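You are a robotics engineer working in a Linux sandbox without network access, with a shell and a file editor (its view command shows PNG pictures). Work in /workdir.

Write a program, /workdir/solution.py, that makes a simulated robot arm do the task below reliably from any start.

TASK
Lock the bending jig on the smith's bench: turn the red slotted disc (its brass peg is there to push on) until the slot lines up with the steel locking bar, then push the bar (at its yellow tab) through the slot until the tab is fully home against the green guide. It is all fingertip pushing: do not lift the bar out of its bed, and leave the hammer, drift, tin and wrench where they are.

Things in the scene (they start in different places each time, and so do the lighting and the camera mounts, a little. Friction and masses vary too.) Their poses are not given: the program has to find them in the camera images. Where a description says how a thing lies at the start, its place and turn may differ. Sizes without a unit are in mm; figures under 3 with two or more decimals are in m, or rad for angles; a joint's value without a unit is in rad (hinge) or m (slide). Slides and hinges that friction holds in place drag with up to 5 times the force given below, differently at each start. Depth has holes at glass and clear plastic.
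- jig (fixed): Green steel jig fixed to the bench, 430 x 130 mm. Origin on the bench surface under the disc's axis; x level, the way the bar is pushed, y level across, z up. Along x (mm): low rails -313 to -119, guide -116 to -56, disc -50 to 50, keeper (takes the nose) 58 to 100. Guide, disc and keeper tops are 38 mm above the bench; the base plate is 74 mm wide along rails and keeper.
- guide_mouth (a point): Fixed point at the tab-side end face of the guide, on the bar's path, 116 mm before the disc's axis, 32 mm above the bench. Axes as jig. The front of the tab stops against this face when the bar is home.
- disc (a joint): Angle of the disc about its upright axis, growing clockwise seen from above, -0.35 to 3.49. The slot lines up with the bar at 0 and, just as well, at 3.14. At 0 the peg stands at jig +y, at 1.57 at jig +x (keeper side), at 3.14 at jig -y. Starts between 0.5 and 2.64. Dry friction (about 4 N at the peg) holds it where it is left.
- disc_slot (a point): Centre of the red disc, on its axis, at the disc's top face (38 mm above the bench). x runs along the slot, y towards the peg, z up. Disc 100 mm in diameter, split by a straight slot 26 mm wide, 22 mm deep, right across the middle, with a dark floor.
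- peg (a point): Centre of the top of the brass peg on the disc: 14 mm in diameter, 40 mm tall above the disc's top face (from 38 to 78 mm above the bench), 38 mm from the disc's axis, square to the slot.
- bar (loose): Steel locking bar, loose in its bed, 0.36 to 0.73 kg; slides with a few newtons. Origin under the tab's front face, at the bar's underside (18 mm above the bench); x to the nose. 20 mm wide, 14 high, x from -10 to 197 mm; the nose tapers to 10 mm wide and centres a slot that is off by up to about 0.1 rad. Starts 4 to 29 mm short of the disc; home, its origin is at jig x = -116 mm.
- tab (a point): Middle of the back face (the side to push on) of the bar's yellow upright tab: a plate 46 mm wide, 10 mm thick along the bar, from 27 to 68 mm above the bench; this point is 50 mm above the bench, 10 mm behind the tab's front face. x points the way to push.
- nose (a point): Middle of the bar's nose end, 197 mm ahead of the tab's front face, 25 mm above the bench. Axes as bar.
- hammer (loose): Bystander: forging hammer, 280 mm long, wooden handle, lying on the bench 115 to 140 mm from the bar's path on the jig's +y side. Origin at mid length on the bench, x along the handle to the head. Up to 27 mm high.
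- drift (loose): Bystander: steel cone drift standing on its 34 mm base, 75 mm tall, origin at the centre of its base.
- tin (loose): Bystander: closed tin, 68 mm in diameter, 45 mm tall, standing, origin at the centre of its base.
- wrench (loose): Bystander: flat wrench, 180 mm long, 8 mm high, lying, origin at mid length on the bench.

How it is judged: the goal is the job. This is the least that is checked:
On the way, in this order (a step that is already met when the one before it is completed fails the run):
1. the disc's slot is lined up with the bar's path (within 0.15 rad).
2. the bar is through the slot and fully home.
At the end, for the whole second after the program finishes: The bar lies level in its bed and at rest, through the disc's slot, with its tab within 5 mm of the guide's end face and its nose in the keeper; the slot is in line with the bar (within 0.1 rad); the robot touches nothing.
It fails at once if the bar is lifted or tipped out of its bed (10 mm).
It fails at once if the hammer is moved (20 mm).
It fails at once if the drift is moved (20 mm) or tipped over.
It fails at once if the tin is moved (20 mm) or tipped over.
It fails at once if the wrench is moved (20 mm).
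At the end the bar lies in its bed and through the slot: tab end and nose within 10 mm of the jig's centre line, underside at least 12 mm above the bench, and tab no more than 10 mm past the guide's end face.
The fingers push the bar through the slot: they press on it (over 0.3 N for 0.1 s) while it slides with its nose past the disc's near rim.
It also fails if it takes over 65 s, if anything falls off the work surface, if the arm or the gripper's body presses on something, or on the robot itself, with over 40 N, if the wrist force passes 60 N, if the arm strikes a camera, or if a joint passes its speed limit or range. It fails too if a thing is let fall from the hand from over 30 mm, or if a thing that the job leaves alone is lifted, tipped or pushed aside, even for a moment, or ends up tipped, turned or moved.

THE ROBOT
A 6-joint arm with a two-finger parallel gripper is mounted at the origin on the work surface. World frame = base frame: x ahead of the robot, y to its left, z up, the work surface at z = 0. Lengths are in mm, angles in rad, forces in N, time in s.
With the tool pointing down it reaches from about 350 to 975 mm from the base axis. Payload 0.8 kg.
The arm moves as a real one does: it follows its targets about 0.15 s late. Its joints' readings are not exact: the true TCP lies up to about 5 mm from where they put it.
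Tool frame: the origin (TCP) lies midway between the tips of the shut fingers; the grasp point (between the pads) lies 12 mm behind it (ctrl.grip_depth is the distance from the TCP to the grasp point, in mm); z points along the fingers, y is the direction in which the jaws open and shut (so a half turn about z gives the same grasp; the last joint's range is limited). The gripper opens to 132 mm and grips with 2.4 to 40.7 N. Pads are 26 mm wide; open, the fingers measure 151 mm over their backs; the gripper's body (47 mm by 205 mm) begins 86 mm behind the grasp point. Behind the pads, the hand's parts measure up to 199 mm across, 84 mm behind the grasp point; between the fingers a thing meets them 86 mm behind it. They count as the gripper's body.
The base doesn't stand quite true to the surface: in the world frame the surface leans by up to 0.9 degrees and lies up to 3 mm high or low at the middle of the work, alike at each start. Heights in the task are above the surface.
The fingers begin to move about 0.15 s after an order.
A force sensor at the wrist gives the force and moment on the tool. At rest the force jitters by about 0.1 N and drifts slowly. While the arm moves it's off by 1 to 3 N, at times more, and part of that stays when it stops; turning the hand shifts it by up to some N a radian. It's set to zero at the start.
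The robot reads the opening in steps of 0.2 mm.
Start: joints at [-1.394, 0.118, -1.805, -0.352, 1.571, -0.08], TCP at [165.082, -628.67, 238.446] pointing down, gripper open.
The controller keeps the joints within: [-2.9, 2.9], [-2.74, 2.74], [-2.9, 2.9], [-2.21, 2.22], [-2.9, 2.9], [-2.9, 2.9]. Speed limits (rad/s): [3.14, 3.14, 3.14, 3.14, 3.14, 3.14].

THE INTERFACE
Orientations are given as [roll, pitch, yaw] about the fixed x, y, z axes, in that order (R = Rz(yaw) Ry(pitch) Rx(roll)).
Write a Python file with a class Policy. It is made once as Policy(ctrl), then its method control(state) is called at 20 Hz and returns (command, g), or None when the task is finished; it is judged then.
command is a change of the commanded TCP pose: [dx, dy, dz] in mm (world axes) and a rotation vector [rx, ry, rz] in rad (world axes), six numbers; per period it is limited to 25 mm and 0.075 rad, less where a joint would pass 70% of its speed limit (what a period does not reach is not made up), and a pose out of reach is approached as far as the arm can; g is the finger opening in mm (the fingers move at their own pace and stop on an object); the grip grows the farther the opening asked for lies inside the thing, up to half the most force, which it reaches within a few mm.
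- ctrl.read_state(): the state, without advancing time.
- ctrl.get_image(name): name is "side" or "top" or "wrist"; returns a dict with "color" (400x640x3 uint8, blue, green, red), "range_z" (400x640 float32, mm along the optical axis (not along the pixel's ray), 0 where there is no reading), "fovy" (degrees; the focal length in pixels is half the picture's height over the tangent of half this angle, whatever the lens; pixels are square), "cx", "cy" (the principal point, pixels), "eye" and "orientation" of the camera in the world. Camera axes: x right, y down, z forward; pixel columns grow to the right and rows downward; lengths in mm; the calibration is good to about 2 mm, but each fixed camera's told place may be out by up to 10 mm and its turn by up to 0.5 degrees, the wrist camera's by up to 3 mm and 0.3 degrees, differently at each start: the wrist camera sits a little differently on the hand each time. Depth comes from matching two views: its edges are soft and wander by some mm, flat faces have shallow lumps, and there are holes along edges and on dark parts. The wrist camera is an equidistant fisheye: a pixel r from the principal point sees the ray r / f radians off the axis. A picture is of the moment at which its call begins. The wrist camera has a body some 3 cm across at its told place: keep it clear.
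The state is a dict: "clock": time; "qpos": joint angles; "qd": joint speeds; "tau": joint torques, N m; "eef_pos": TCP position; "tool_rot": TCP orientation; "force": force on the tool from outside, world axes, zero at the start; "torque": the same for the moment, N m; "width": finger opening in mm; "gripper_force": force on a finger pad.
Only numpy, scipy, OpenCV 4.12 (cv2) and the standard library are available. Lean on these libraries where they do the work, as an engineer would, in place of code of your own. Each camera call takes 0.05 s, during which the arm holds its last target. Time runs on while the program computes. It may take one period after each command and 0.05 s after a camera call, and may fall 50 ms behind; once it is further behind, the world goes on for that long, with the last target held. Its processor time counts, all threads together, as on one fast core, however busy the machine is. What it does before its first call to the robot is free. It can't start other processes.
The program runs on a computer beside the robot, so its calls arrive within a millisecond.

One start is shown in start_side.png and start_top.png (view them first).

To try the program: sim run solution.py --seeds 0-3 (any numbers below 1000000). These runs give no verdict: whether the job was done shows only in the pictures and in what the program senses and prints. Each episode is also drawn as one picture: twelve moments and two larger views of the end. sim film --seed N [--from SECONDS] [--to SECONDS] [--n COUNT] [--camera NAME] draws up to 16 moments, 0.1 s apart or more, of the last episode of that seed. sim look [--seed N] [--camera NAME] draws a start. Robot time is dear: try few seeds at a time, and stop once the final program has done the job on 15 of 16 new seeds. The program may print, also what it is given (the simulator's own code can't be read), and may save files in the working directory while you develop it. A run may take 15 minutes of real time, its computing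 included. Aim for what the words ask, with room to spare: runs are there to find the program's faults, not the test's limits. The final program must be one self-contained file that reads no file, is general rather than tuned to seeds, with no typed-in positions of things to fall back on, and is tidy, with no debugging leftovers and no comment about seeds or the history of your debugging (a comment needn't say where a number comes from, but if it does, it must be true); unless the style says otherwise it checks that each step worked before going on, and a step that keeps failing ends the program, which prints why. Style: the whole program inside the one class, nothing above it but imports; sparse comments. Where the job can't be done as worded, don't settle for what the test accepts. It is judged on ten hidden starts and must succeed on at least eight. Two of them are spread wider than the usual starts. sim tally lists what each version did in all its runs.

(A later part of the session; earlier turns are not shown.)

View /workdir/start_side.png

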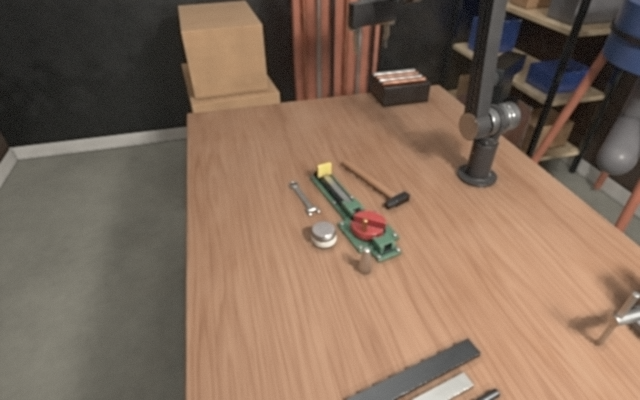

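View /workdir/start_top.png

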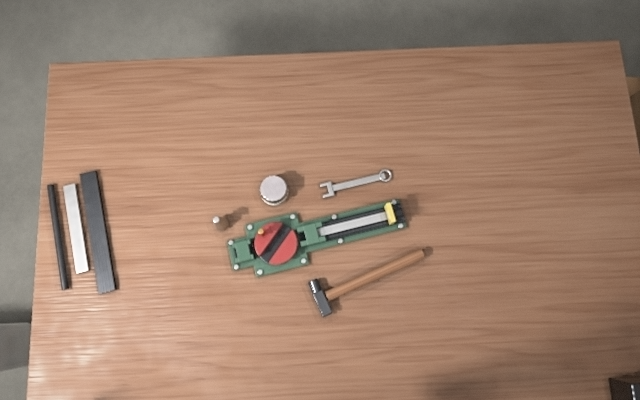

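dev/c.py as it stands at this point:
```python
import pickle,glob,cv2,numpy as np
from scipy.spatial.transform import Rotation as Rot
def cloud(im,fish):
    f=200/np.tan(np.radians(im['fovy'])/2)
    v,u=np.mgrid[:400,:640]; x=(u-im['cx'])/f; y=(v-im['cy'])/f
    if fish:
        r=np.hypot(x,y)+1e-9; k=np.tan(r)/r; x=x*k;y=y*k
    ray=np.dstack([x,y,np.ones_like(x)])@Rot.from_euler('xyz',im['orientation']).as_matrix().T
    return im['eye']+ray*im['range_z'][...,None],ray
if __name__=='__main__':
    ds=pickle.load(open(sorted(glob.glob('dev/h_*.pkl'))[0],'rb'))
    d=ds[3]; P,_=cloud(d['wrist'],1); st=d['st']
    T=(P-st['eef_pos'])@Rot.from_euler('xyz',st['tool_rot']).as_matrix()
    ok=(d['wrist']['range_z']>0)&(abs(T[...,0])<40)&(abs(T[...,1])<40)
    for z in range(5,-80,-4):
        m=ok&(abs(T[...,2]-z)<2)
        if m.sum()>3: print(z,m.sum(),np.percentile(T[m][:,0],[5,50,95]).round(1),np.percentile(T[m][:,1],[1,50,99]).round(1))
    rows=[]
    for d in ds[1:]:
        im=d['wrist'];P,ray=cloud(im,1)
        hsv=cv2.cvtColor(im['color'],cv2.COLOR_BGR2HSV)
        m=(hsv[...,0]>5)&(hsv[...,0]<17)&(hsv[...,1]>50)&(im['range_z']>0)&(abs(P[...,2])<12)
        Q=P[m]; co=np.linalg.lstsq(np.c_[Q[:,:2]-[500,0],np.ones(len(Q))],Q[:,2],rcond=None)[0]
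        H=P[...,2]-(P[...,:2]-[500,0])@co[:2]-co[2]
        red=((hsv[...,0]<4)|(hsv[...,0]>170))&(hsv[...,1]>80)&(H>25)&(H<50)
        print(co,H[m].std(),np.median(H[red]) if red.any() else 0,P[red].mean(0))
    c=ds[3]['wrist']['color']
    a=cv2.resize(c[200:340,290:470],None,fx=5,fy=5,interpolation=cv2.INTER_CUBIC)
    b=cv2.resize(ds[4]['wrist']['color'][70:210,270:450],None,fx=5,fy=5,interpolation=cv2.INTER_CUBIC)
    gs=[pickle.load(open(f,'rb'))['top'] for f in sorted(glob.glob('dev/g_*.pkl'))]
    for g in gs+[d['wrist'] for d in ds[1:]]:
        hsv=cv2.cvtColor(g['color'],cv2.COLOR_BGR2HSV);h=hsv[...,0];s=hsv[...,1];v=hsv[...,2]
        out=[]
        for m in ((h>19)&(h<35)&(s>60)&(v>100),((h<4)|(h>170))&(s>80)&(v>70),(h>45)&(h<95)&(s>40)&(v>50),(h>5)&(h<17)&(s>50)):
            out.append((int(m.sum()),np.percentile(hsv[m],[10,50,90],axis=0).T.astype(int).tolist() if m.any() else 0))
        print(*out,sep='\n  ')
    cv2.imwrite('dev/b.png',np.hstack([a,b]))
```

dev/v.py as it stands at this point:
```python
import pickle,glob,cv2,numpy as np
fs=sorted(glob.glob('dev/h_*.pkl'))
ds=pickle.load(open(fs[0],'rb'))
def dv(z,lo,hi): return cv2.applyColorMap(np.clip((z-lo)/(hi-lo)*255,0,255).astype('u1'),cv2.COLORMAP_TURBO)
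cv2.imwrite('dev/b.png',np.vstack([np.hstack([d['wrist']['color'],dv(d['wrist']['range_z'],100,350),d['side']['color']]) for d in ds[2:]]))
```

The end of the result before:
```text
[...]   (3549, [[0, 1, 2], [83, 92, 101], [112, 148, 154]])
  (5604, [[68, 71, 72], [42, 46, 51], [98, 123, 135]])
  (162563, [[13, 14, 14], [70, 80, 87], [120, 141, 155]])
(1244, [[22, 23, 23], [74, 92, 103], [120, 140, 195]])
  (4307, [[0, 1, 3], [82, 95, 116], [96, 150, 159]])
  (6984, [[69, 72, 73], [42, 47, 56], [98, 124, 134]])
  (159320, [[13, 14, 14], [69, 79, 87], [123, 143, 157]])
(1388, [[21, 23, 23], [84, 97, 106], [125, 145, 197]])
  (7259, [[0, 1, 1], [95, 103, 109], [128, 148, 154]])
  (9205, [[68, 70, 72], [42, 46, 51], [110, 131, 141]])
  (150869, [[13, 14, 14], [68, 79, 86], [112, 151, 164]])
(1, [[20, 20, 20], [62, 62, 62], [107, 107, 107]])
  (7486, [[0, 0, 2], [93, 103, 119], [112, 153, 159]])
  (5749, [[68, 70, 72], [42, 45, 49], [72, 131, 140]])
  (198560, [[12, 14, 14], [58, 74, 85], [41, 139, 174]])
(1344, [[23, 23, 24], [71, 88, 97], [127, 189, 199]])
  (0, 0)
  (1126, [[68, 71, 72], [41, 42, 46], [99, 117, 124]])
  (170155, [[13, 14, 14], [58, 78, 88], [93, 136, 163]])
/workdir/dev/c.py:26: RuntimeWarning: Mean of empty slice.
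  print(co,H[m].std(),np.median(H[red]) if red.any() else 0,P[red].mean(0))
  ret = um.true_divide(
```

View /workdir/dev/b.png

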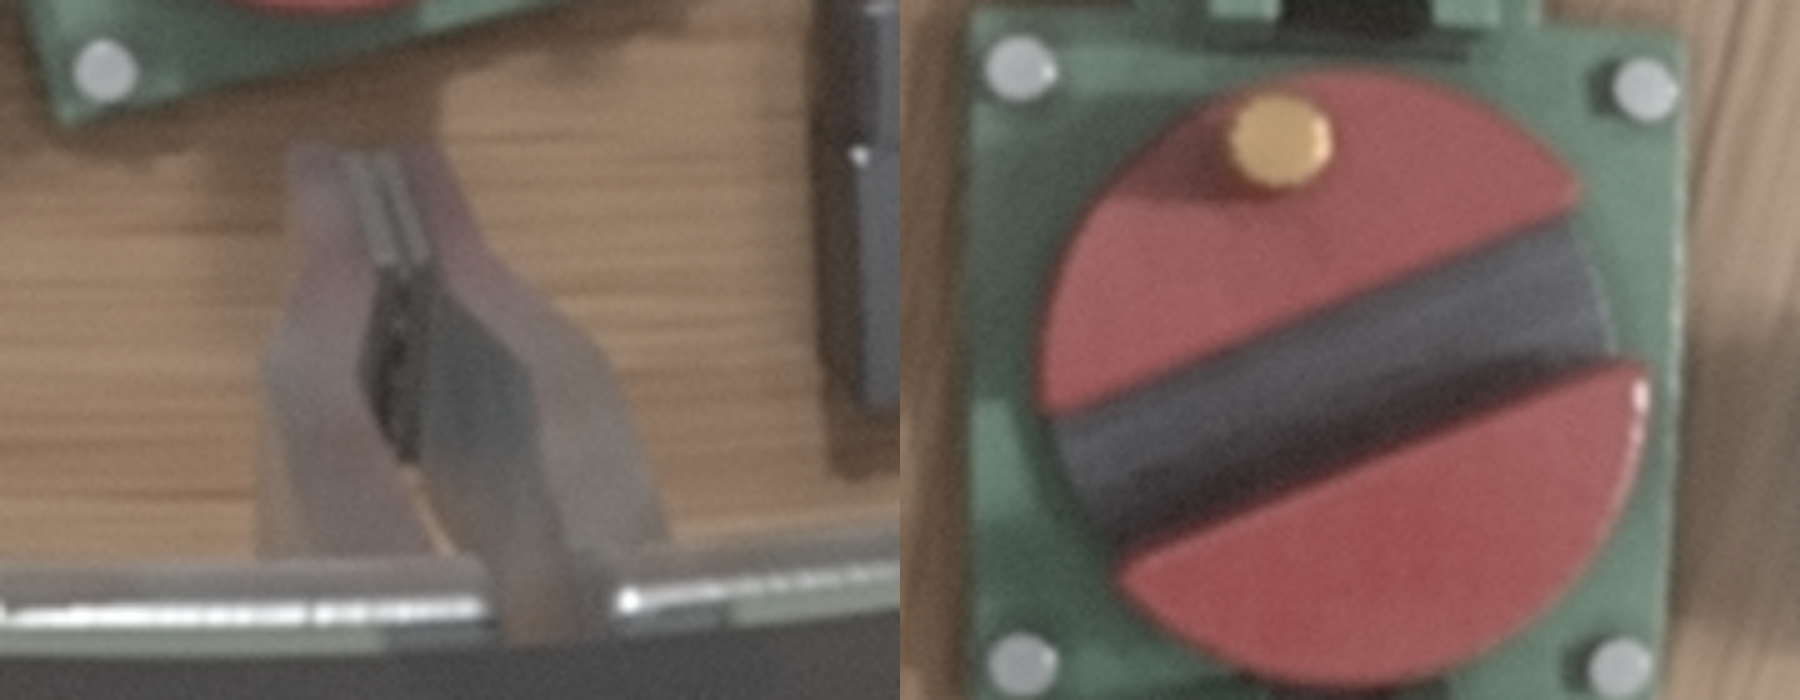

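```bash
cd /workdir; cat > solution.py <<'E'
import cv2
import numpy as np
from scipy.ndimage import gaussian_filter1d
from scipy.optimize import least_squares
from scipy.spatial.transform import Rotation


class Policy:
    """Turns the disc by its peg, then pushes the bar home, both with the side of the shut fingers."""

    DT = 0.05
    TIME_LIMIT = 62.0

    # Jig, in mm; heights are above the bench.
    DISC_RADIUS = 50.0
    DISC_TOP = 38.0
    PEG_ORBIT = 38.0
    PEG_RADIUS = 7.0
    TAB_TOP = 68.0
    TAB_BACK_HOME = -126.0

    # Hand, in mm.
    FINGER_HALF_WIDTH = 13.0
    SURVEY_HEIGHT = 150.0
    TRAVEL_HEIGHT = 105.0
    PEG_PUSH_HEIGHT = 56.0
    TAB_PUSH_HEIGHT = 45.0

    SLOT_AIM = 0.012
    SLOT_TOLERANCE = 0.04
    HOME_TOLERANCE = 2.5

    class Failure(Exception):
        pass

    def __init__(self, ctrl):
        cv2.setNumThreads(1)
        self.ctrl = ctrl
        self.state = None
        self.pos = self.rot = None        # commanded TCP pose
        self.origin = self.axes = None    # jig frame in the world
        self.angle = None                 # disc angle
        self.tab = None                   # back face of the tab, jig x and y
        self.steps = self.run()

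    def control(self, state):
        self.state = state
        command = next(self.steps, None)
        return None if command is None else (command, 0.0)

    # ---- the job ----

    def run(self):
        self.adopt_measured_pose()
        try:
            self.locate_jig()
            yield from self.survey()
            yield from self.align_slot()
            yield from self.lock_bar()
            print(f"Locked: tab gap {self.tab_gap():.1f} mm, slot off by {self.slot_error():.3f} rad.")
        except self.Failure as reason:
            print(f"Giving up: {reason}.")
            yield from self.follow(self.line(self.pos + [0, 0, 60], self.rot), 1.0)
        yield from self.hold(0.3)

    def align_slot(self):
        for _ in range(3):
            if abs(self.slot_error()) <= self.SLOT_TOLERANCE:
                return
            self.need_time(15, "turn the disc")
            yield from self.turn_disc()
            yield from self.survey()
        if abs(self.slot_error()) > self.SLOT_TOLERANCE:
            raise self.Failure(f"the slot stays {self.slot_error():.2f} rad out of line")

    def lock_bar(self):
        for force_limit in (18.0, 28.0, 28.0):
            self.need_time(14, "push the bar")
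            yield from self.push_bar(force_limit)
            yield from self.survey()
            if abs(self.tab_gap()) <= self.HOME_TOLERANCE:
                break
        else:
            raise self.Failure(f"the tab stays {self.tab_gap():.1f} mm short of the guide")
        if abs(self.slot_error()) > 0.1:
            raise self.Failure(f"the bar is home but the slot reads {self.slot_error():.2f} rad out of line")

    def turn_disc(self):
        goal = self.angle - self.slot_error()
        sense = np.sign(goal - self.angle)

        def behind_peg(angle, height=self.PEG_PUSH_HEIGHT):
            offset = [-sense * (self.PEG_RADIUS + self.FINGER_HALF_WIDTH), self.PEG_ORBIT, height]
            return self.hand_pose(Rotation.from_euler("z", -angle).apply(offset), -angle)

        def sweep(start, end):
            return self.follow(lambda s: behind_peg(start + s * (end - start)),
                               0.3 + abs(end - start) / 0.4, self.force_guard(rest, 35.0))

        start = self.angle - sense * 0.3
        yield from self.move(*behind_peg(start, self.TRAVEL_HEIGHT))
        yield from self.descend(*behind_peg(start))
        rest = self.state["force"].copy()

        # Stop well short, then close in by what the camera says is left.
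        hand, target = start, goal - sense * 0.22
        for _ in range(10):
            if (yield from sweep(hand, target)):
                yield from self.move(*behind_peg(hand))
                raise self.Failure("the disc resists turning")
            hand = target
            yield from self.hold(0.3)
            seen = self.slot_angle(self.view("wrist"), hand + np.arange(-0.4, 0.4, 0.02))
            left = sense * (goal - seen)
            if left < self.SLOT_AIM or left > 0.5:
                break
            target = hand + sense * (0.75 * left if left > 0.06 else left)
        yield from sweep(hand, hand - sense * 0.2)
        yield from self.move(*behind_peg(hand - sense * 0.2, self.TRAVEL_HEIGHT), exact=False)

    def push_bar(self, force_limit):
        # Either side of the fingers will do: take the one that suits the wrist's range.
        heading = 0.0 if self.axes[1, 0] * self.origin[1] + self.axes[0, 0] * self.origin[0] > 0 else -np.pi

        def behind_tab(x, height=self.TAB_PUSH_HEIGHT):
            return self.hand_pose([x - self.FINGER_HALF_WIDTH, 0, height], heading)

        def tab_x():
            return self.to_jig(self.state["eef_pos"])[0] + self.FINGER_HALF_WIDTH

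        def advance(x, speed, guard):
            end = behind_tab(x)
            return self.follow(self.line(*end), 0.2 + np.linalg.norm(end[0] - self.pos) / speed, guard)

        start = self.tab[0] - 15
        yield from self.move(*behind_tab(start, self.TRAVEL_HEIGHT))
        yield from self.descend(*behind_tab(start))
        rest = self.state["force"].copy()

        # Go gently until the nose is in the slot.
        slow_from = self.TAB_BACK_HOME - 8
        jammed = False
        for x, speed in ((slow_from - 90, 22.0), (slow_from, 30.0)):
            if x > start and not jammed:
                jammed = yield from advance(x, speed, self.force_guard(rest, force_limit))
        if not jammed:
            yield from self.creep_to_stop(rest, force_limit, lambda: tab_x() > self.TAB_BACK_HOME + 8)
        clear = tab_x() - 12
        yield from self.move(*behind_tab(clear), exact=False)
        yield from self.move(*behind_tab(clear, self.TRAVEL_HEIGHT), exact=False)

    def creep_to_stop(self, rest, force_limit, too_far):
        along = self.axes[:, 0]
        for _ in range(140):
            if (rest - self.state["force"]) @ along > 0.75 * force_limit or too_far():
                return
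            yield self.command(self.pos + 6.0 * self.DT * along, self.rot)

    def survey(self):
        """Looks down on the disc from where the whole jig is in view, and measures it."""
        for _ in range(3):
            pos, rot = self.hand_pose([-45, 76, self.SURVEY_HEIGHT], -np.pi / 2)
            yield from self.move(pos, rot)
            try:
                return self.measure_jig(self.view("wrist"))
            except self.Failure as reason:
                trouble = reason
        raise trouble

    def slot_error(self):
        return (self.angle + np.pi / 2) % np.pi - np.pi / 2

    def tab_gap(self):
        return self.TAB_BACK_HOME - self.tab[0]

    def need_time(self, seconds, what):
        if self.state["clock"] + seconds > self.TIME_LIMIT:
            raise self.Failure(f"no time left to {what}")

    # ---- motion ----

    def adopt_measured_pose(self):
        self.pos = np.array(self.state["eef_pos"], float)
        self.rot = Rotation.from_euler("xyz", self.state["tool_rot"])

    def hand_pose(self, point, heading):
        """World pose of the downward hand at a point and heading of the jig frame."""
        rot = Rotation.from_matrix(self.axes) * Rotation.from_euler("xyz", [np.pi, 0, heading])
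        return self.origin + self.axes @ point, rot

    def command(self, pos, rot):
        change = np.r_[pos - self.pos, (rot * self.rot.inv()).as_rotvec()]
        self.pos, self.rot = pos, rot
        return change

    def hold(self, seconds):
        for _ in range(round(seconds / self.DT)):
            yield np.zeros(6)

    def line(self, pos, rot):
        pos0, rot0 = self.pos, self.rot
        turn = (rot * rot0.inv()).as_rotvec()
        return lambda s: (pos0 + s * (pos - pos0), Rotation.from_rotvec(s * turn) * rot0)

    def follow(self, path, seconds, guard=None):
        """Runs along path(0..1) with eased ends; returns True if the guard stopped it."""
        count = int(np.ceil(seconds / self.DT))
        ticks = np.arange(count) + 0.5
        speed = np.sin(np.pi / 2 * np.minimum(np.minimum(ticks, count - ticks) / 10, 1))
        for s in np.cumsum(speed) / speed.sum():
            if guard and guard():
                return True
            yield self.command(*path(s))
        return False

    def force_guard(self, rest, limit):
        return lambda: np.linalg.norm(self.state["force"] - rest) > limit

    def move(self, pos, rot, exact=True):
        for _ in range(2):
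            turn = (rot * self.rot.inv()).magnitude()
            seconds = 0.35 + max(np.linalg.norm(pos - self.pos) / 250, turn / 1.1)
            yield from self.follow(self.line(pos, rot), seconds)
            if not exact:
                return
            yield from self.hold(0.4)
            tilt = (Rotation.from_euler("xyz", self.state["tool_rot"]) * rot.inv()).magnitude()
            if np.linalg.norm(self.state["eef_pos"] - pos) < 2.5 and tilt < 0.01:
                return
            self.adopt_measured_pose()

    def descend(self, pos, rot):
        guard = self.force_guard(self.state["force"].copy(), 8.0)
        if (yield from self.follow(self.line(pos, rot), 1.3, guard)):
            raise self.Failure("the fingers met something on the way down")
        yield from self.hold(0.25)

    # ---- vision ----

    def view(self, name):
        """A picture with a world ray and a world point (NaN in depth holes) for each pixel."""
        image = self.ctrl.get_image(name)
        depth = image["range_z"]
        focal = depth.shape[0] / 2 / np.tan(np.radians(image["fovy"]) / 2)
        row, col = np.indices(depth.shape)
        x, y = (col - image["cx"]) / focal, (row - image["cy"]) / focal
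        if name == "wrist":
            off_axis = np.maximum(np.hypot(x, y), 1e-9)
            stretch = np.tan(off_axis) / off_axis
            x, y = x * stretch, y * stretch
        rays = np.dstack([x, y, np.ones_like(x)]) @ Rotation.from_euler("xyz", image["orientation"]).as_matrix().T
        blue, green, red = cv2.split(cv2.GaussianBlur(image["color"].astype(np.float32), (0, 0), 0.7))
        return {
            "eye": image["eye"],
            "rays": rays,
            "points": image["eye"] + rays * np.where(depth > 0, depth, np.nan)[..., None],
            "hsv": cv2.split(cv2.cvtColor(image["color"], cv2.COLOR_BGR2HSV)),
            "redness": (red - 2 * green + blue) / (red + green + blue + 30),
        }

    def to_jig(self, points):
        return (points - self.origin) @ self.axes

    def on_level(self, view, height):
        """Jig x and y at which each pixel's ray crosses a height."""
        eye, rays = self.to_jig(view["eye"]), view["rays"] @ self.axes
        return eye[:2] + rays[..., :2] * (height - eye[2]) / np.minimum(rays[..., 2:], -1e-3)

    def set_frame(self, origin, along, up):
        across = np.cross(up, along)
        axes = np.column_stack([np.cross(across, up), across, up])
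        self.origin, self.axes = origin, axes / np.linalg.norm(axes, axis=0)

    def largest_blob(self, mask, bridge, least, what):
        joined = cv2.dilate(mask.astype(np.uint8), np.ones((bridge, bridge), np.uint8))
        labels = cv2.connectedComponents(joined)[1]
        sizes = np.bincount(labels[mask], minlength=1)
        if sizes.max() < least:
            raise self.Failure(f"cannot see {what}")
        return mask & (labels == sizes.argmax())

    def locate_jig(self):
        """Rough jig frame from the overhead camera."""
        view = self.view("top")
        points, (hue, saturation, value) = view["points"], view["hsv"]
        low = np.abs(points[..., 2] - 20) < 45
        green = low & (hue > 45) & (hue < 95) & (saturation > 30) & (value > 45)
        green = self.largest_blob(green, 15, 300, "the green jig")
        near_jig = cv2.dilate(green.astype(np.uint8), np.ones((41, 41), np.uint8)) > 0
        red = self.largest_blob(low & near_jig & (view["redness"] > 0.08), 15, 150, "the red disc")
        centre, plate = points[red].mean(0), points[green][:, :2]
        along = np.linalg.eigh(np.cov(plate.T))[1][:, 1]
        reach = np.percentile((plate - centre[:2]) @ along, [2, 98])
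        along = along * -np.sign(reach.sum())
        self.set_frame(centre - [0, 0, self.DISC_TOP], np.r_[along, 0], np.array([0, 0, 1.0]))

    def measure_jig(self, view):
        self.fit_bench(view)
        centre = self.disc_centre(view)
        tab = self.tab_back(view)
        tab_world = self.origin + self.axes[:, :2] @ tab
        origin = self.origin + self.axes[:, :2] @ centre
        # The tab gives the jig's direction only while it is far from the disc.
        along = origin - tab_world if np.linalg.norm(tab - centre) > 220 else self.axes[:, 0]
        self.set_frame(origin, along, self.axes[:, 2])
        self.tab = self.to_jig(tab_world)[:2]

        slot = self.slot_angle(view, np.arange(0, np.pi, 0.03))
        points = self.to_jig(view["points"])
        tall = (np.abs(points[..., 2] - 70) < 15) & (np.linalg.norm(points[..., :2], axis=2) < self.DISC_RADIUS)
        if tall.sum() < 15:
            raise self.Failure("cannot see the peg")
        peg = np.median(points[tall], axis=0)
        peg_angle = np.pi / 2 - np.arctan2(peg[1], peg[0])
        self.angle = slot + np.pi * np.round((peg_angle - slot) / np.pi)
        if abs(self.angle - peg_angle) > 0.25:
            raise self.Failure("the peg and the slot disagree about the disc's angle")

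    def fit_bench(self, view):
        points = self.to_jig(view["points"][::5, ::5].reshape(-1, 3))
        points = points[(np.abs(points - [-100, 0, 0]) < [280, 220, 30]).all(1) & (np.abs(points[:, 1]) > 45)]
        if len(points) < 500:
            raise self.Failure("cannot see the bench")
        design = np.c_[points[:, :2], np.ones(len(points))]
        a, b, c = least_squares(lambda p: design @ p - points[:, 2], [0, 0, np.median(points[:, 2])],
                                jac=lambda p: design, loss="cauchy", f_scale=1.5, x_scale=[0.01, 0.01, 1]).x
        self.set_frame(self.origin + c * self.axes[:, 2], self.axes[:, 0], self.axes @ [-a, -b, 1])

    def disc_centre(self, view):
        flat = self.on_level(view, self.DISC_TOP)
        height = self.to_jig(view["points"])[..., 2]
        red = (view["redness"] > 0.07) & (np.linalg.norm(flat, axis=2) < 90) & ~(height > self.DISC_TOP + 10)
        red = cv2.morphologyEx(red.astype(np.uint8), cv2.MORPH_OPEN, np.ones((3, 3), np.uint8)) > 0
        red = self.largest_blob(red, 41, 1500, "the disc")
        rim = cv2.convexHull(flat[red].astype(np.float32))[:, 0].astype(float)
        fit = least_squares(lambda p: np.linalg.norm(rim - p[:2], axis=1) - p[2],
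                            np.r_[flat[red].mean(0), self.DISC_RADIUS], loss="cauchy", f_scale=0.7).x
        if abs(fit[2] - self.DISC_RADIUS) > 4:
            raise self.Failure("the red patch is not the size of the disc")
        return fit[:2]

    def tab_back(self, view):
        flat = self.on_level(view, self.TAB_TOP)
        hue, saturation, value = view["hsv"]
        yellow = (hue >= 19) & (hue <= 40) & (saturation > 45) & (value > 70)
        raised = (np.abs(self.to_jig(view["points"])[..., 2] - 60) < 20).astype(np.uint8)
        yellow &= cv2.dilate(raised, np.ones((9, 9), np.uint8)) > 0
        yellow &= (np.abs(flat - [-215, 0]) < [125, 55]).all(2)
        outline = flat[self.largest_blob(yellow, 3, 120, "the yellow tab")]
        left, right = np.percentile(outline[:, 1], [1, 99])
        if abs(right - left - 46) > 8:
            raise self.Failure("the yellow patch is not the size of the tab")
        # Seen from the disc's side, the far outline is the top edge of the back face.
        return np.array([np.percentile(outline[:, 0], 1), (left + right) / 2])

    def slot_angle(self, view, candidates):
        """The angle along which the red edges inside the disc stack up most sharply."""
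        flat = self.on_level(view, self.DISC_TOP)
        above = (self.to_jig(view["points"])[..., 2] > self.DISC_TOP + 12).astype(np.uint8)
        inside = (np.linalg.norm(flat, axis=2) < self.DISC_RADIUS - 7) & (cv2.dilate(above, np.ones((9, 9), np.uint8)) == 0)
        if inside.sum() < 1000:
            raise self.Failure("cannot see the slot")
        xy, redness = flat[inside], view["redness"][inside]

        def sharpness(angle):
            bins = ((xy @ [np.sin(angle), np.cos(angle)] + self.DISC_RADIUS) * 4).astype(int)
            count = gaussian_filter1d(np.bincount(bins).astype(float), 2)
            total = gaussian_filter1d(np.bincount(bins, redness), 2)
            return np.sum(total ** 2 / (count + 1e-6))

        rough = max(candidates, key=sharpness)
        fine = rough + np.linspace(-0.03, 0.03, 31)
        return max(fine, key=sharpness)
E
cat > dev/tail.py <<'E'


import pickle, time
_Base = Policy
class Policy(_Base):
    def __init__(s, ctrl):
        s.log=[]; s.imgs=[]; s.ev=[]
        class C:
            def get_image(_, n):
                im=ctrl.get_image(n); s.imgs.append((s.state['clock'],n,im,s.origin,s.axes)); return im
        super().__init__(C()); s.real=ctrl
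    def control(s, st):
        r=super().control(st)
        s.log.append(np.r_[st['clock'],st['eef_pos'],s.pos,st['force'],st['qpos'],st['width']])
        if r is None:
            s.imgs.append((st['clock'],'top',s.real.get_image('top'),s.origin,s.axes))
            name='/workdir/dev/r_%d.pkl'%(time.time()*1000); L=np.array(s.log)
            print(name,'q6 range',L[:,15].min().round(2),L[:,15].max().round(2))
            pickle.dump(dict(log=L,imgs=s.imgs,o=s.origin,a=s.axes),open(name,'wb'))
        return r
    def locate_jig(s):
        super().locate_jig(); print('rough',s.origin.round(1),np.arctan2(s.axes[1,0],s.axes[0,0]).round(3))
    def measure_jig(s,v):
        try: super().measure_jig(v)
        except s.Failure as e: print('MEASURE FAIL',e); raise
        print('%.1f survey'%s.state['clock'],s.origin.round(1),np.arctan2(s.axes[1,0],s.axes[0,0]).round(3),'angle %.3f'%s.angle,'tab',s.tab.round(1))
    def slot_angle(s,v,c):
        a=super().slot_angle(v,c)
        if len(c)<60: print('  %.1f hand %.3f seen %.3f F'%(s.state['clock'],c[20],a),s.state['force'].round(1))
        return a
    def creep_to_stop(s,rest,*a):
        f=lambda:((rest-s.state['force'])@s.axes[:,0]).round(1)
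        f0=f(); yield from super().creep_to_stop(rest,*a)
        print('  %.1f stop at x'%s.state['clock'],(s.to_jig(s.state['eef_pos'])+[13,0,0]).round(1),'slide F',f0,'end F',f())
E
cat solution.py dev/tail.py > dev/dbg.py
cat > dev/off.py <<'E'
import sys,pickle,glob,numpy as np,time
sys.path.insert(0,'.')
from solution import Policy
class C:
    def get_image(s,n): return s.im
c=C();p=Policy(c)
for f in sorted(glob.glob('dev/g_*.pkl')):
    c.im=pickle.load(open(f,'rb'))['top'];p.locate_jig();print(p.origin.round(),np.arctan2(p.axes[1,0],p.axes[0,0]))
ds=pickle.load(open(sorted(glob.glob('dev/h_*.pkl'))[0],'rb'))
c.im=ds[0]['top'];p.locate_jig();print(p.origin)
for d in ds[1:5]:
    c.im=d['wrist'];t=time.time()
    try:p.measure_jig(p.view('wrist'))
    except p.Failure as e:print(e)
    print(p.origin.round(1),np.arctan2(p.axes[1,0],p.axes[0,0]),p.angle,p.tab,time.time()-t)
E
python3 dev/off.py
```

```text
[591.  15.  -5.] 1.332922305966168
[614.  80.  -3.] 1.2910150289903222
[499. 102. -11.] 1.8164544259308328
[591. -17.   4.] 1.6070356901092304
[590. 166. -12.] 1.328483778063968
[629.  39.  -9.] 1.438815439928707
[498.88924387 102.2367693  -11.14335364]
[499.6  97.9  -1.4] 1.8347341803878612 1.184 [-2.74923399e+02 -7.59009516e-15] 0.05992889404296875
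[501.6  99.   -0.9] 1.8290969216908606 1.176 [-2.76639438e+02 -2.85715294e-15] 0.05582404136657715
[499.2  97.   -2.6] 1.8288199565520784 1.176 [-2.74479384e+02  1.09577856e-14] 0.05643892288208008
cannot see the yellow tab
[499.2  97.   -1.8] 1.8288295206942153 1.176 [-2.74479384e+02  1.09577856e-14] 0.03541302680969238
```

```bash
cd /workdir; sim run dev/dbg.py --seeds 0-2
```

```text
seed 0: ran (37.47 s, 0.12 s of it while the program computed)
  peaks (forces smoothed over 0.04 s; joint_speed as a share of its limit): {'wrist_N': 8.98, 'joint_speed': 0.62}
  printed:
    rough [614.   79.8  -2.7] 1.291
    4.8 survey [607.2  82.7  -3.1] 1.3 angle 2.244 tab [-264.3   -0. ]
      10.7 hand 2.922 seen 2.492 F [-2.9  5.2  2.3]
    14.8 survey [607.3  82.3  -3.1] 1.299 angle 2.242 tab [-264.    0.]
      21.5 hand 2.922 seen 2.492 F [-1.5  5.3  0.7]
    25.5 survey [607.3  82.2  -3.2] 1.299 angle 2.240 tab [-263.9    0. ]
      31.5 hand 2.922 seen 2.492 F [-3.5  5.6  2.6]
    34.7 survey [607.2  82.3  -3.1] 1.299 angle 2.240 tab [-264.3    0. ]
    Giving up: the slot stays -0.90 rad out of line.
    /workdir/dev/r_1799213160489.pkl q6 range -0.11 1.7
seed 1: ran (38.35 s)
  peaks (forces smoothed over 0.04 s; joint_speed as a share of its limit): {'wrist_N': 16.07, 'joint_speed': 0.56}
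  printed:
    rough [498.9 102.2 -11.1] 1.816
    4.5 survey [498.4  97.1  -2.2] 1.825 angle 1.176 tab [-274.4   -0. ]
      11.2 hand 0.220 seen 0.630 F [-1.5  2.8 -0.3]
    14.3 survey [498.4  97.1  -2. ] 1.825 angle 1.178 tab [-274.5   -0. ]
      21.8 hand 0.220 seen 0.630 F [-1.5  3.   0.2]
    25.0 survey [498.2  97.1  -2.1] 1.825 angle 1.178 tab [-274.5    0. ]
      32.5 hand 0.220 seen 0.630 F [-1.8  3.1  0. ]
    35.6 survey [498.4  97.   -2.1] 1.824 angle 1.176 tab [-274.5    0. ]
    Giving up: the slot stays 1.18 rad out of line.
    /workdir/dev/r_1799213160519.pkl q6 range -1.47 -0.08
seed 2: ran (8.85 s)
  peaks (forces smoothed over 0.04 s; joint_speed as a share of its limit): {'wrist_N': 2.02, 'joint_speed': 0.21}
  printed:
    rough [590.6  14.9  -4.7] 1.333
    MEASURE FAIL cannot see the yellow tab
    MEASURE FAIL cannot see the yellow tab
    MEASURE FAIL cannot see the yellow tab
    Giving up: cannot see the yellow tab.
    /workdir/dev/r_1799213147160.pkl q6 range -0.14 0.11
seed 0 drawn, picture: /workdir/pics/film_12_0.png
seed 1 drawn, picture: /workdir/pics/film_12_1.png
seed 2 drawn, picture: /workdir/pics/film_12_2.png
3 run
```

```bash
cd /workdir; cat > dev/v.py <<'E'
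import pickle,glob,cv2,numpy as np
L=lambda n:pickle.load(open('dev/r_%s.pkl'%n,'rb'))
a,b,c=L('1799213160489'),L('1799213160519'),L('1799213147160')
I=lambda d,i:d['imgs'][i][2]['color']
cv2.imwrite('dev/b.png',np.vstack([np.hstack([I(a,1),I(a,2)]),np.hstack([I(b,1),I(b,2)]),np.hstack([I(c,0),I(c,1)])]))
np.set_printoptions(precision=1,suppress=True,linewidth=150)
for d in (a,b):
  l=d['log'];m=(l[:,0]>6)&(l[:,0]<13)
  l=l[m][::3]
  print(np.c_[l[:,0],(l[:,1:4]-d['o'])@d['a'],(l[:,4:7]-d['o'])@d['a'],l[:,7:10]@d['a'],l[:,16]])
h=cv2.cvtColor(I(c,1),cv2.COLOR_BGR2HSV)
E
python3 dev/v.py
```

View /workdir/dev/b.png

```text
[[  6.   41.7   4.  105.1  43.    4.9 105.   -0.5   1.5   0.1   0.5]
 [  6.2  42.7   4.3 105.2  43.    4.9 104.2  -0.7   1.7   0.1   0.5]
 [  6.3  43.4   4.2 104.8  43.    4.9 100.2  -0.9   1.6   0.1   0.5]
 [  6.5  43.9   3.2 102.6  43.    4.9  93.5  -0.9   1.8   0.1   0.5]
 [  6.6  44.6   1.3  98.7  43.    4.9  85.8  -0.4   1.7   0.    0.5]
 [  6.8  44.5   1.4  91.1  43.    4.9  77.9  -0.8   1.4  -0.1   0.5]
 [  6.9  43.6   3.2  81.2  43.    4.9  70.1  -0.7   2.1   0.5   0.5]
 [  7.1  43.3   3.9  72.7  43.    4.9  62.9  -0.8   1.7   0.3   0.5]
 [  7.2  43.1   4.2  65.1  43.    4.9  57.9  -0.3   1.8  -0.2   0.5]
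 [  7.4  42.9   4.4  59.3  43.    4.9  56.   -0.5   1.4  -0.1   0.5]
 [  7.5  42.9   4.3  56.7  43.    4.9  56.   -0.6   1.3  -0.1   0.5]
 [  7.7  43.2   4.3  56.4  43.    4.9  56.   -0.5   1.4  -0.2   0.5]
 [  7.8  43.2   4.4  56.2  43.1   3.9  56.   -0.2   1.4  -0.    0.5]
 [  8.   43.1   4.5  55.3  43.2   1.9  56.   -0.6   1.5   0.1   0.5]
 [  8.1  42.9   5.   53.4  43.3  -0.7  56.   -0.4   1.7   0.3   0.5]
 [  8.3  43.    4.8  51.6  43.1  -3.3  56.   -0.3   1.2  -0.2   0.5]
 [  8.4  44.    2.4  51.9  42.9  -5.9  56.   -0.4   1.4   0.3   0.5]
 [  8.6  43.7  -0.1  51.8  42.4  -8.5  56.   -0.3   0.7  -0.5   0.5]
 [  8.7  43.4  -2.7  51.7  41.8 -11.1  56.   -0.3   0.8   0.6   0.5]
 [  8.9  42.9  -5.2  51.8  41.  -13.6  56.   -0.2   1.2  -0.5   0.5]
 [  9.   42.2  -7.8  51.8  40.1 -16.1  56.   -0.2   0.8   0.3   0.5]
 [  9.2  42.   -9.9  51.7  39.  -18.5  56.   -0.1   0.4   0.2   0.5]
 [  9.3  43.1 -10.9  51.3  37.8 -20.8  56.   -0.1   0.4  -0.3   0.5]
 [  9.5  44.4 -12.5  51.7  36.5 -23.1  56.    0.3   0.6   0.2   0.5]
 [  9.6  45.3 -13.4  51.4  35.  -25.3  56.    1.1   1.2   1.2   0.5]
 [  9.8  46.1 -14.3  51.2  33.4 -27.3  56.    1.9   2.6   1.2   0.5]
 [  9.9  46.8 -15.3  51.1  31.6 -29.3  56.    2.6   3.2   1.    0.5]
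 [ 10.1  47.5 -16.1  51.   29.9 -31.   56.    3.3   3.5   1.3   0.5]
 [ 10.2  48.1 -16.9  51.1  28.6 -32.2  56.    3.7   4.4   1.8   0.5]
 [ 10.4  48.5 -17.4  51.1  28.2 -32.6  56.    3.7   4.1   1.8   0.5]
 [ 10.5  48.6 -17.6  51.1  28.2 -32.6  56.    4.3   4.3   2.1   0.5]
 [ 10.7  48.7 -17.7  51.1  28.2 -32.6  56.    4.3   4.1   2.2   0.5]
 [ 10.9  48.7 -17.7  51.1  28.6 -32.2  56.    4.3   4.2   2.1   0.5]
 [ 11.   48.6 -17.7  51.1  29.9 -31.   56.    4.1   4.1   2.2   0.5]
 [ 11.2  48.5 -17.6  50.9  31.6 -29.3  56.    4.3   4.7   1.4   0.5]
 [ 11.3  48.1 -17.6  50.8  33.1 -27.7  56.    3.3   4.4   1.6   0.5]
 [ 11.5  47.8 -17.6  50.6  34.  -26.6  56.    3.5   3.4  -0.1   0.5]
 [ 11.6  47.5 -17.5  50.5  34.1 -26.4  56.9   2.9   4.3   1.2   0.5]
 [ 11.8  47.5 -17.4  50.5  34.1 -26.4  69.3   2.9   3.9   1.2   0.5]
 [ 11.9  46.5 -14.7  55.1  34.1 -26.4  91.8   5.3  -2.1  -4.8   0.5]
 [ 12.1  44.7 -11.2  69.9  34.1 -26.4 104.2   4.3   1.4  -5.3   0.5]
 [ 12.2  31.  -27.   96.   32.9 -24.9 105.7  -0.5  -1.2   1.9   0.5]
 [ 12.4  30.5 -27.  104.2  27.  -17.2 109.1   1.6   0.4  -1.6   0.5]
 [ 12.5  34.1 -23.1 114.   17.4  -4.7 114.6   1.8   0.2   0.4   0.5]
 [ 12.7  20.  -13.3 117.7   6.1  10.  121.   -0.3   1.   -0.5   0.5]
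 [ 12.8   5.8  -1.2 124.7  -5.3  24.8 127.6  -0.7   1.   -0.4   0.5]
 [ 13.   -3.2  14.5 131.3 -16.7  39.6 134.1  -0.3   0.2   1.    0.5]]
[[  6.   36.7 -17.1 104.6  39.8 -16.2 100.    2.1  -0.9   0.3   0.5]
 [  6.2  37.4 -18.5 102.6  39.8 -16.2  93.4   2.7  -0.7   0.3   0.5]
 [  6.3  38.4 -21.1  99.1  39.8 -16.2  85.6   2.3  -0.7  -0.1   0.5]
 [  6.5  39.2 -19.3  89.9  39.8 -16.2  77.8   1.8  -0.9  -0.5   0.5]
 [  6.7  39.6 -18.1  80.9  39.8 -16.2  69.9   1.9  -0.7   0.1   0.5]
 [  6.8  39.8 -17.2  72.3  39.8 -16.2  62.7   2.7  -0.5  -0.9   0.5]
 [  7.   39.8 -16.9  64.8  39.8 -16.2  57.7   2.6  -0.3   0.1   0.5]
 [  7.1  39.8 -16.8  59.1  39.8 -16.2  55.9   2.5  -0.7   0.    0.5]
 [  7.2  39.8 -16.7  56.4  39.8 -16.2  55.9   2.2  -0.6  -0.1   0.5]
 [  7.4  39.8 -16.9  56.1  39.8 -16.2  55.9   2.2  -0.8   0.1   0.5]
 [  7.5  39.8 -16.8  55.9  40.2 -15.2  55.9   2.1  -0.6   0.1   0.5]
 [  7.7  39.9 -15.8  55.1  40.8 -13.4  55.9   2.   -0.7   0.2   0.5]
 [  7.8  40.6 -13.6  53.3  41.6 -11.   55.9   3.   -0.4  -0.    0.5]
 [  8.   41.4 -11.   52.4  42.2  -8.4  55.9   2.8  -0.6   0.4   0.5]
 [  8.2  42.   -8.5  52.4  42.6  -5.8  55.9   2.   -0.9   0.1   0.5]
 [  8.3  42.5  -6.   52.5  42.9  -3.2  55.9   3.2  -0.3   0.5   0.5]
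 [  8.4  43.   -3.7  52.6  43.   -0.6  55.9   2.7  -2.1  -0.8   0.5]
 [  8.6  44.4  -2.8  53.7  43.    2.   55.9   3.2  -3.8  -2.5   0.5]
 [  8.8  45.5  -2.   54.6  42.8   4.6  55.9   2.8  -8.1  -5.    0.5]
 [  8.9  46.7  -1.   55.7  42.4   7.2  55.9   3.   -9.   -6.    0.5]
 [  9.1  48.2   0.7  56.9  41.9   9.8  55.9   2.8  -9.1  -4.7   0.5]
 [  9.2  49.2   1.9  57.9  41.2  12.3  55.9   3.2 -11.7  -5.1   0.5]
 [  9.3  50.6   3.5  58.8  40.4  14.8  55.9   3.2  -9.2  -2.8   0.5]
 [  9.5  54.    9.8  56.7  39.4  17.2  55.9   4.5  -2.7  -2.2   0.5]
 [  9.7  54.   13.8  55.4  38.3  19.6  55.9   4.5  -0.    0.9   0.5]
 [  9.8  52.9  17.6  54.2  37.   21.9  55.9   5.    0.3   1.4   0.5]
 [  9.9  49.6  21.2  53.1  35.6  24.1  55.9   4.8   0.7  -0.4   0.5]
 [ 10.1  46.9  23.4  53.1  34.1  26.3  55.9   3.8  -0.   -0.    0.5]
 [ 10.2  43.9  25.4  53.2  32.4  28.3  55.9   3.3   0.3   0.5   0.5]
 [ 10.4  40.2  27.4  53.4  30.7  30.2  55.9   3.1   0.3  -0.2   0.5]
 [ 10.6  37.4  29.4  53.4  29.1  31.7  55.9   2.7   0.8  -0.4   0.5]
 [ 10.7  35.7  31.   53.5  28.1  32.6  55.9   3.    0.9   0.4   0.5]
 [ 10.8  34.   32.   53.8  27.9  32.8  55.9   3.9   1.1   0.3   0.5]
 [ 11.   30.7  32.2  54.9  27.9  32.8  55.9   2.8   1.    0.1   0.5]
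 [ 11.2  28.8  32.2  55.5  27.9  32.7  55.9   3.1   0.8  -0.3   0.5]
 [ 11.3  27.8  32.2  55.8  28.7  32.   55.9   3.3   0.6  -0.1   0.5]
 [ 11.5  27.8  32.2  55.8  30.4  30.5  55.9   3.    0.9  -0.2   0.5]
 [ 11.7  28.   32.3  55.7  32.2  28.6  55.9   2.8   1.    0.    0.5]
 [ 11.8  29.5  32.5  55.   33.4  27.2  55.9   3.4   0.5   0.1   0.5]
 [ 11.9  30.9  32.2  54.1  33.8  26.6  55.9   2.8   0.6   0.3   0.5]
 [ 12.1  31.5  30.7  54.2  33.8  26.6  63.4   3.1   3.4   1.2   0.5]
 [ 12.2  32.8  30.5  56.8  33.8  26.6  84.5   3.8   1.7  -1.3   0.5]
 [ 12.4  34.1  29.4  73.6  33.8  26.6 101.5   2.9   1.8  -0.7   0.5]
 [ 12.6  33.7  23.9  96.4  33.5  26.8 105.    3.2  -0.2   1.6   0.5]
 [ 12.7  33.3  26.3 102.4  29.2  29.5 107.5   3.1   0.7   0.8   0.5]
 [ 12.8  33.   27.7 106.7  20.6  34.9 112.4   3.4   0.2  -0.1   0.5]]
```

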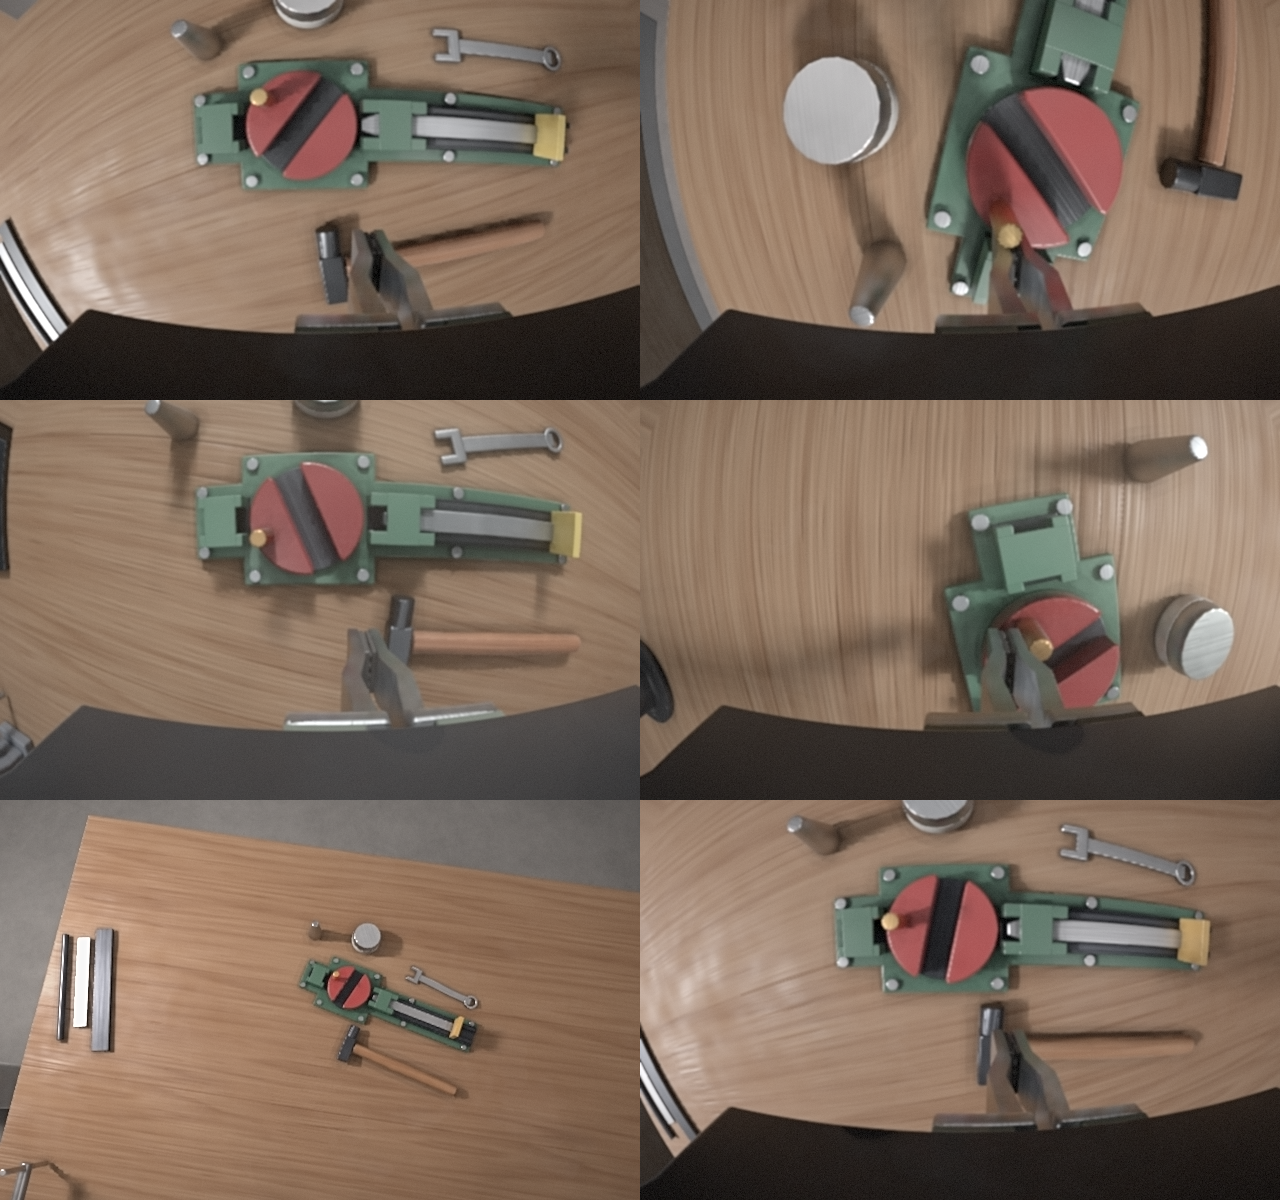

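```bash
cd /workdir; cat > dev/k.py <<'E'
import pickle,glob,cv2,numpy as np
from scipy.spatial.transform import Rotation as R
from scipy.optimize import least_squares
np.set_printoptions(precision=3,suppress=True,linewidth=170)
L=lambda n:pickle.load(open('dev/r_%s.pkl'%n,'rb'))
a,b,c=L('1799213160489'),L('1799213160519'),L('1799213147160')
l=np.vstack([a['log'],b['log']])[::5]
# guess: z, y, y, y, (x-ish), z
def fk(q,p,s):
    T=np.eye(3);x=np.zeros(3)
    ax=[(0,0,1),(0,s[0],0),(0,s[1],0),(0,s[2],0),(0,0,s[3]),(s[4],0,0)]
    off=[(0,0,0),(p[0],0,p[1]),(p[2],0,p[3]),(p[4],0,p[5]),(p[6],0,p[7]),(0,0,0)]
    return None
for d in (a,b):
  l=d['log'];m=(l[:,0]>7.4)&(l[:,0]<11.4)
  l=l[m][::5]
  print(np.c_[l[:,0],l[:,1:4]-l[:,4:7],l[:,7:10],l[:,10:16]])
for d in (a,b,c):
  im=d['imgs'][1][2];h=cv2.cvtColor(im['color'],cv2.COLOR_BGR2HSV)
  u=int({id(a):550,id(b):570,id(c):557}[id(d)]);print(h[135,u-24:u+16:3].T,np.median(h[200:300,100:250],axis=(0,1)))
for f in sorted(glob.glob('dev/h_*.pkl')):
  for d in pickle.load(open(f,'rb'))[1:]: print(d['st']['qpos'],d['st']['tau'],d['st']['eef_pos'],d['st']['tool_rot'])
E
python3 dev/k.py; sim film --seed 0 --from 8 --to 12 --n 6 --camera side
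```

View /workdir/pics/film_12_0.png

```text
[[ 7.417  0.482 -0.258  2.049 -1.923 -0.066 -0.06   0.114  0.314 -2.033 -0.777  1.579  0.758]
 [ 7.667  0.572 -0.004  0.319 -1.499 -0.089 -0.243  0.114  0.317 -2.034 -0.782  1.579  0.758]
 [ 7.917 -1.747  0.468 -0.257 -1.603  0.535  0.368  0.114  0.318 -2.034 -0.782  1.579  0.77 ]
 [ 8.167 -6.556  1.437 -3.391 -1.953 -0.134  0.199  0.114  0.323 -2.034 -0.782  1.579  0.834]
 [ 8.417 -7.728  3.353 -4.125 -1.452  0.011  0.274  0.114  0.33  -2.026 -0.78   1.579  0.929]
 [ 8.667 -7.682  3.795 -4.206 -0.997 -0.491 -0.479  0.111  0.337 -2.016 -0.777  1.579  1.028]
 [ 8.917 -7.507  4.171 -4.206 -1.068  0.085  0.356  0.107  0.344 -2.007 -0.774  1.579  1.126]
 [ 9.167 -7.444  5.157 -4.3   -0.428  0.014  0.175  0.103  0.35  -1.999 -0.771  1.582  1.224]
 [ 9.417 -7.936  9.785 -4.223 -0.279  0.138  0.402  0.105  0.355 -1.991 -0.769  1.581  1.324]
 [ 9.667 -8.817 14.055 -4.586 -1.513  1.321  1.312  0.102  0.359 -1.985 -0.766  1.593  1.422]
 [ 9.917 -9.432 18.496 -4.72  -2.374  3.301  1.045  0.099  0.363 -1.98  -0.763  1.604  1.519]
 [10.167 -9.575 22.354 -4.752 -2.97   4.841  1.692  0.096  0.366 -1.976 -0.761  1.615  1.613]
 [10.417 -9.041 23.694 -4.727 -3.077  5.242  2.41   0.094  0.368 -1.973 -0.76   1.623  1.68 ]
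 [10.667 -8.859 23.785 -4.735 -2.831  5.23   2.269  0.093  0.368 -1.973 -0.76   1.623  1.696]
 [10.967 -8.15  22.312 -4.73  -3.143  5.315  2.293  0.093  0.368 -1.973 -0.76   1.623  1.693]
 [11.217 -6.335 18.663 -4.968 -3.17   5.533  0.761  0.093  0.369 -1.973 -0.76   1.623  1.642]]
[[ 7.45   0.923  0.15   0.158  0.288  2.351  0.138  0.168  0.113 -2.293 -0.834  1.577 -0.181]
 [ 7.7    2.624 -0.323 -0.728  0.204  2.092  0.246  0.168  0.113 -2.295 -0.835  1.577 -0.201]
 [ 7.95   2.591 -0.166 -3.425  0.667  2.673  0.303  0.17   0.111 -2.303 -0.835  1.577 -0.274]
 [ 8.2    2.76   0.197 -3.48   0.175  3.384 -0.416  0.171  0.103 -2.313 -0.837  1.577 -0.372]
 [ 8.45   2.96   0.786 -3.266  1.324  3.155 -0.782  0.172  0.094 -2.323 -0.839  1.577 -0.476]
 [ 8.7    5.303  3.722 -1.654  6.477  4.565 -5.498  0.168  0.086 -2.331 -0.844  1.593 -0.585]
 [ 8.95   7.088  6.99   0.278  7.87   5.524 -5.239  0.17   0.076 -2.338 -0.849  1.597 -0.689]
 [ 9.2    8.123 10.313  2.024 10.461  6.058 -5.076  0.174  0.066 -2.346 -0.853  1.597 -0.795]
 [ 9.45   5.692 16.174  2.454  0.079  8.044  3.51   0.178  0.054 -2.358 -0.851  1.607 -0.893]
 [ 9.7    1.044 16.692 -0.856 -0.551  4.888  0.73   0.177  0.045 -2.372 -0.846  1.606 -1.   ]
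 [ 9.95  -0.672 14.265 -2.718 -1.878  4.427 -0.391  0.171  0.037 -2.384 -0.844  1.599 -1.095]
 [10.2   -0.234 12.23  -2.614 -1.325  3.496  0.77   0.164  0.028 -2.393 -0.845  1.591 -1.203]
 [10.45   0.322  9.044 -2.397 -1.408  2.977  0.839  0.157  0.02  -2.401 -0.845  1.578 -1.311]
 [10.7   -0.386  7.834 -2.362 -1.659  2.661  0.402  0.15   0.014 -2.408 -0.845  1.578 -1.41 ]
 [10.95  -0.37   3.844 -1.239 -1.4    3.189  0.45   0.142  0.008 -2.411 -0.844  1.577 -1.464]
 [11.25   0.365  0.106 -0.14  -1.505  2.858  0.138  0.134  0.005 -2.411 -0.843  1.577 -1.471]]
[[ 22  22  22  22  22  22  22  22  22  22  22  22  22  19]
 [ 43  50  56  79  91 100 102 102 102 103 103 101  91 109]
 [155 148 133 116 163 178 183 183 180 179 178 185 187 110]] [ 13.  70. 168.]
[[ 24  23  23  23  22  22  22  22  22  23  24  22  18  15]
 [ 31  39  68  88  94  94  93  96  97 104  93  90  94  79]
 [124 111 109 133 141 147 150 148 150 157 204 202 146 152]] [ 14.  80. 152.]
[[ 16  17  17  18  18  18  18  18  18  18  18  18  16  13]
 [ 45  51  66  94 108 110 109 109 111 107  97 101 101  97]
 [157 145 135 160 182 188 190 187 180 184 191 176 131  97]] [ 12.  73. 166.]
[-0.019 -0.189 -2.189 -0.445  1.564 -0.014] [ 1.297 -3.279 14.834 -2.656 -0.03   0.073] [508.548  40.808 203.071] [ 3.135 -0.015 -0.005]
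[-0.109 -0.106 -2.216 -0.556  1.568 -0.107] [-1.46  -3.829  6.885 -2.658 -0.111 -0.071] [521.836  -5.685 163.441] [ 3.137 -0.016 -0.002]
[ 0.108 -0.195 -2.421 -0.669  1.564  0.114] [  1.161 -10.462   6.367  -2.634  -0.113   0.079] [443.123  98.679 113.168] [ 3.136 -0.016 -0.005]
[-0.029 -0.045 -2.286 -0.672  1.587 -1.86 ] [-1.453 -4.439 13.314 -1.237  0.077  0.016] [508.461  40.655 112.927] [ 3.136 -0.015  1.83 ]
[-0.403  0.156 -2.068 -0.649  1.586 -2.236] [-1.547 -7.462 13.448 -1.238  0.09  -0.081] [ 569.626 -182.907  113.05 ] [ 3.136 -0.015  1.832]
picture: /workdir/pics/part_0_0.png
```

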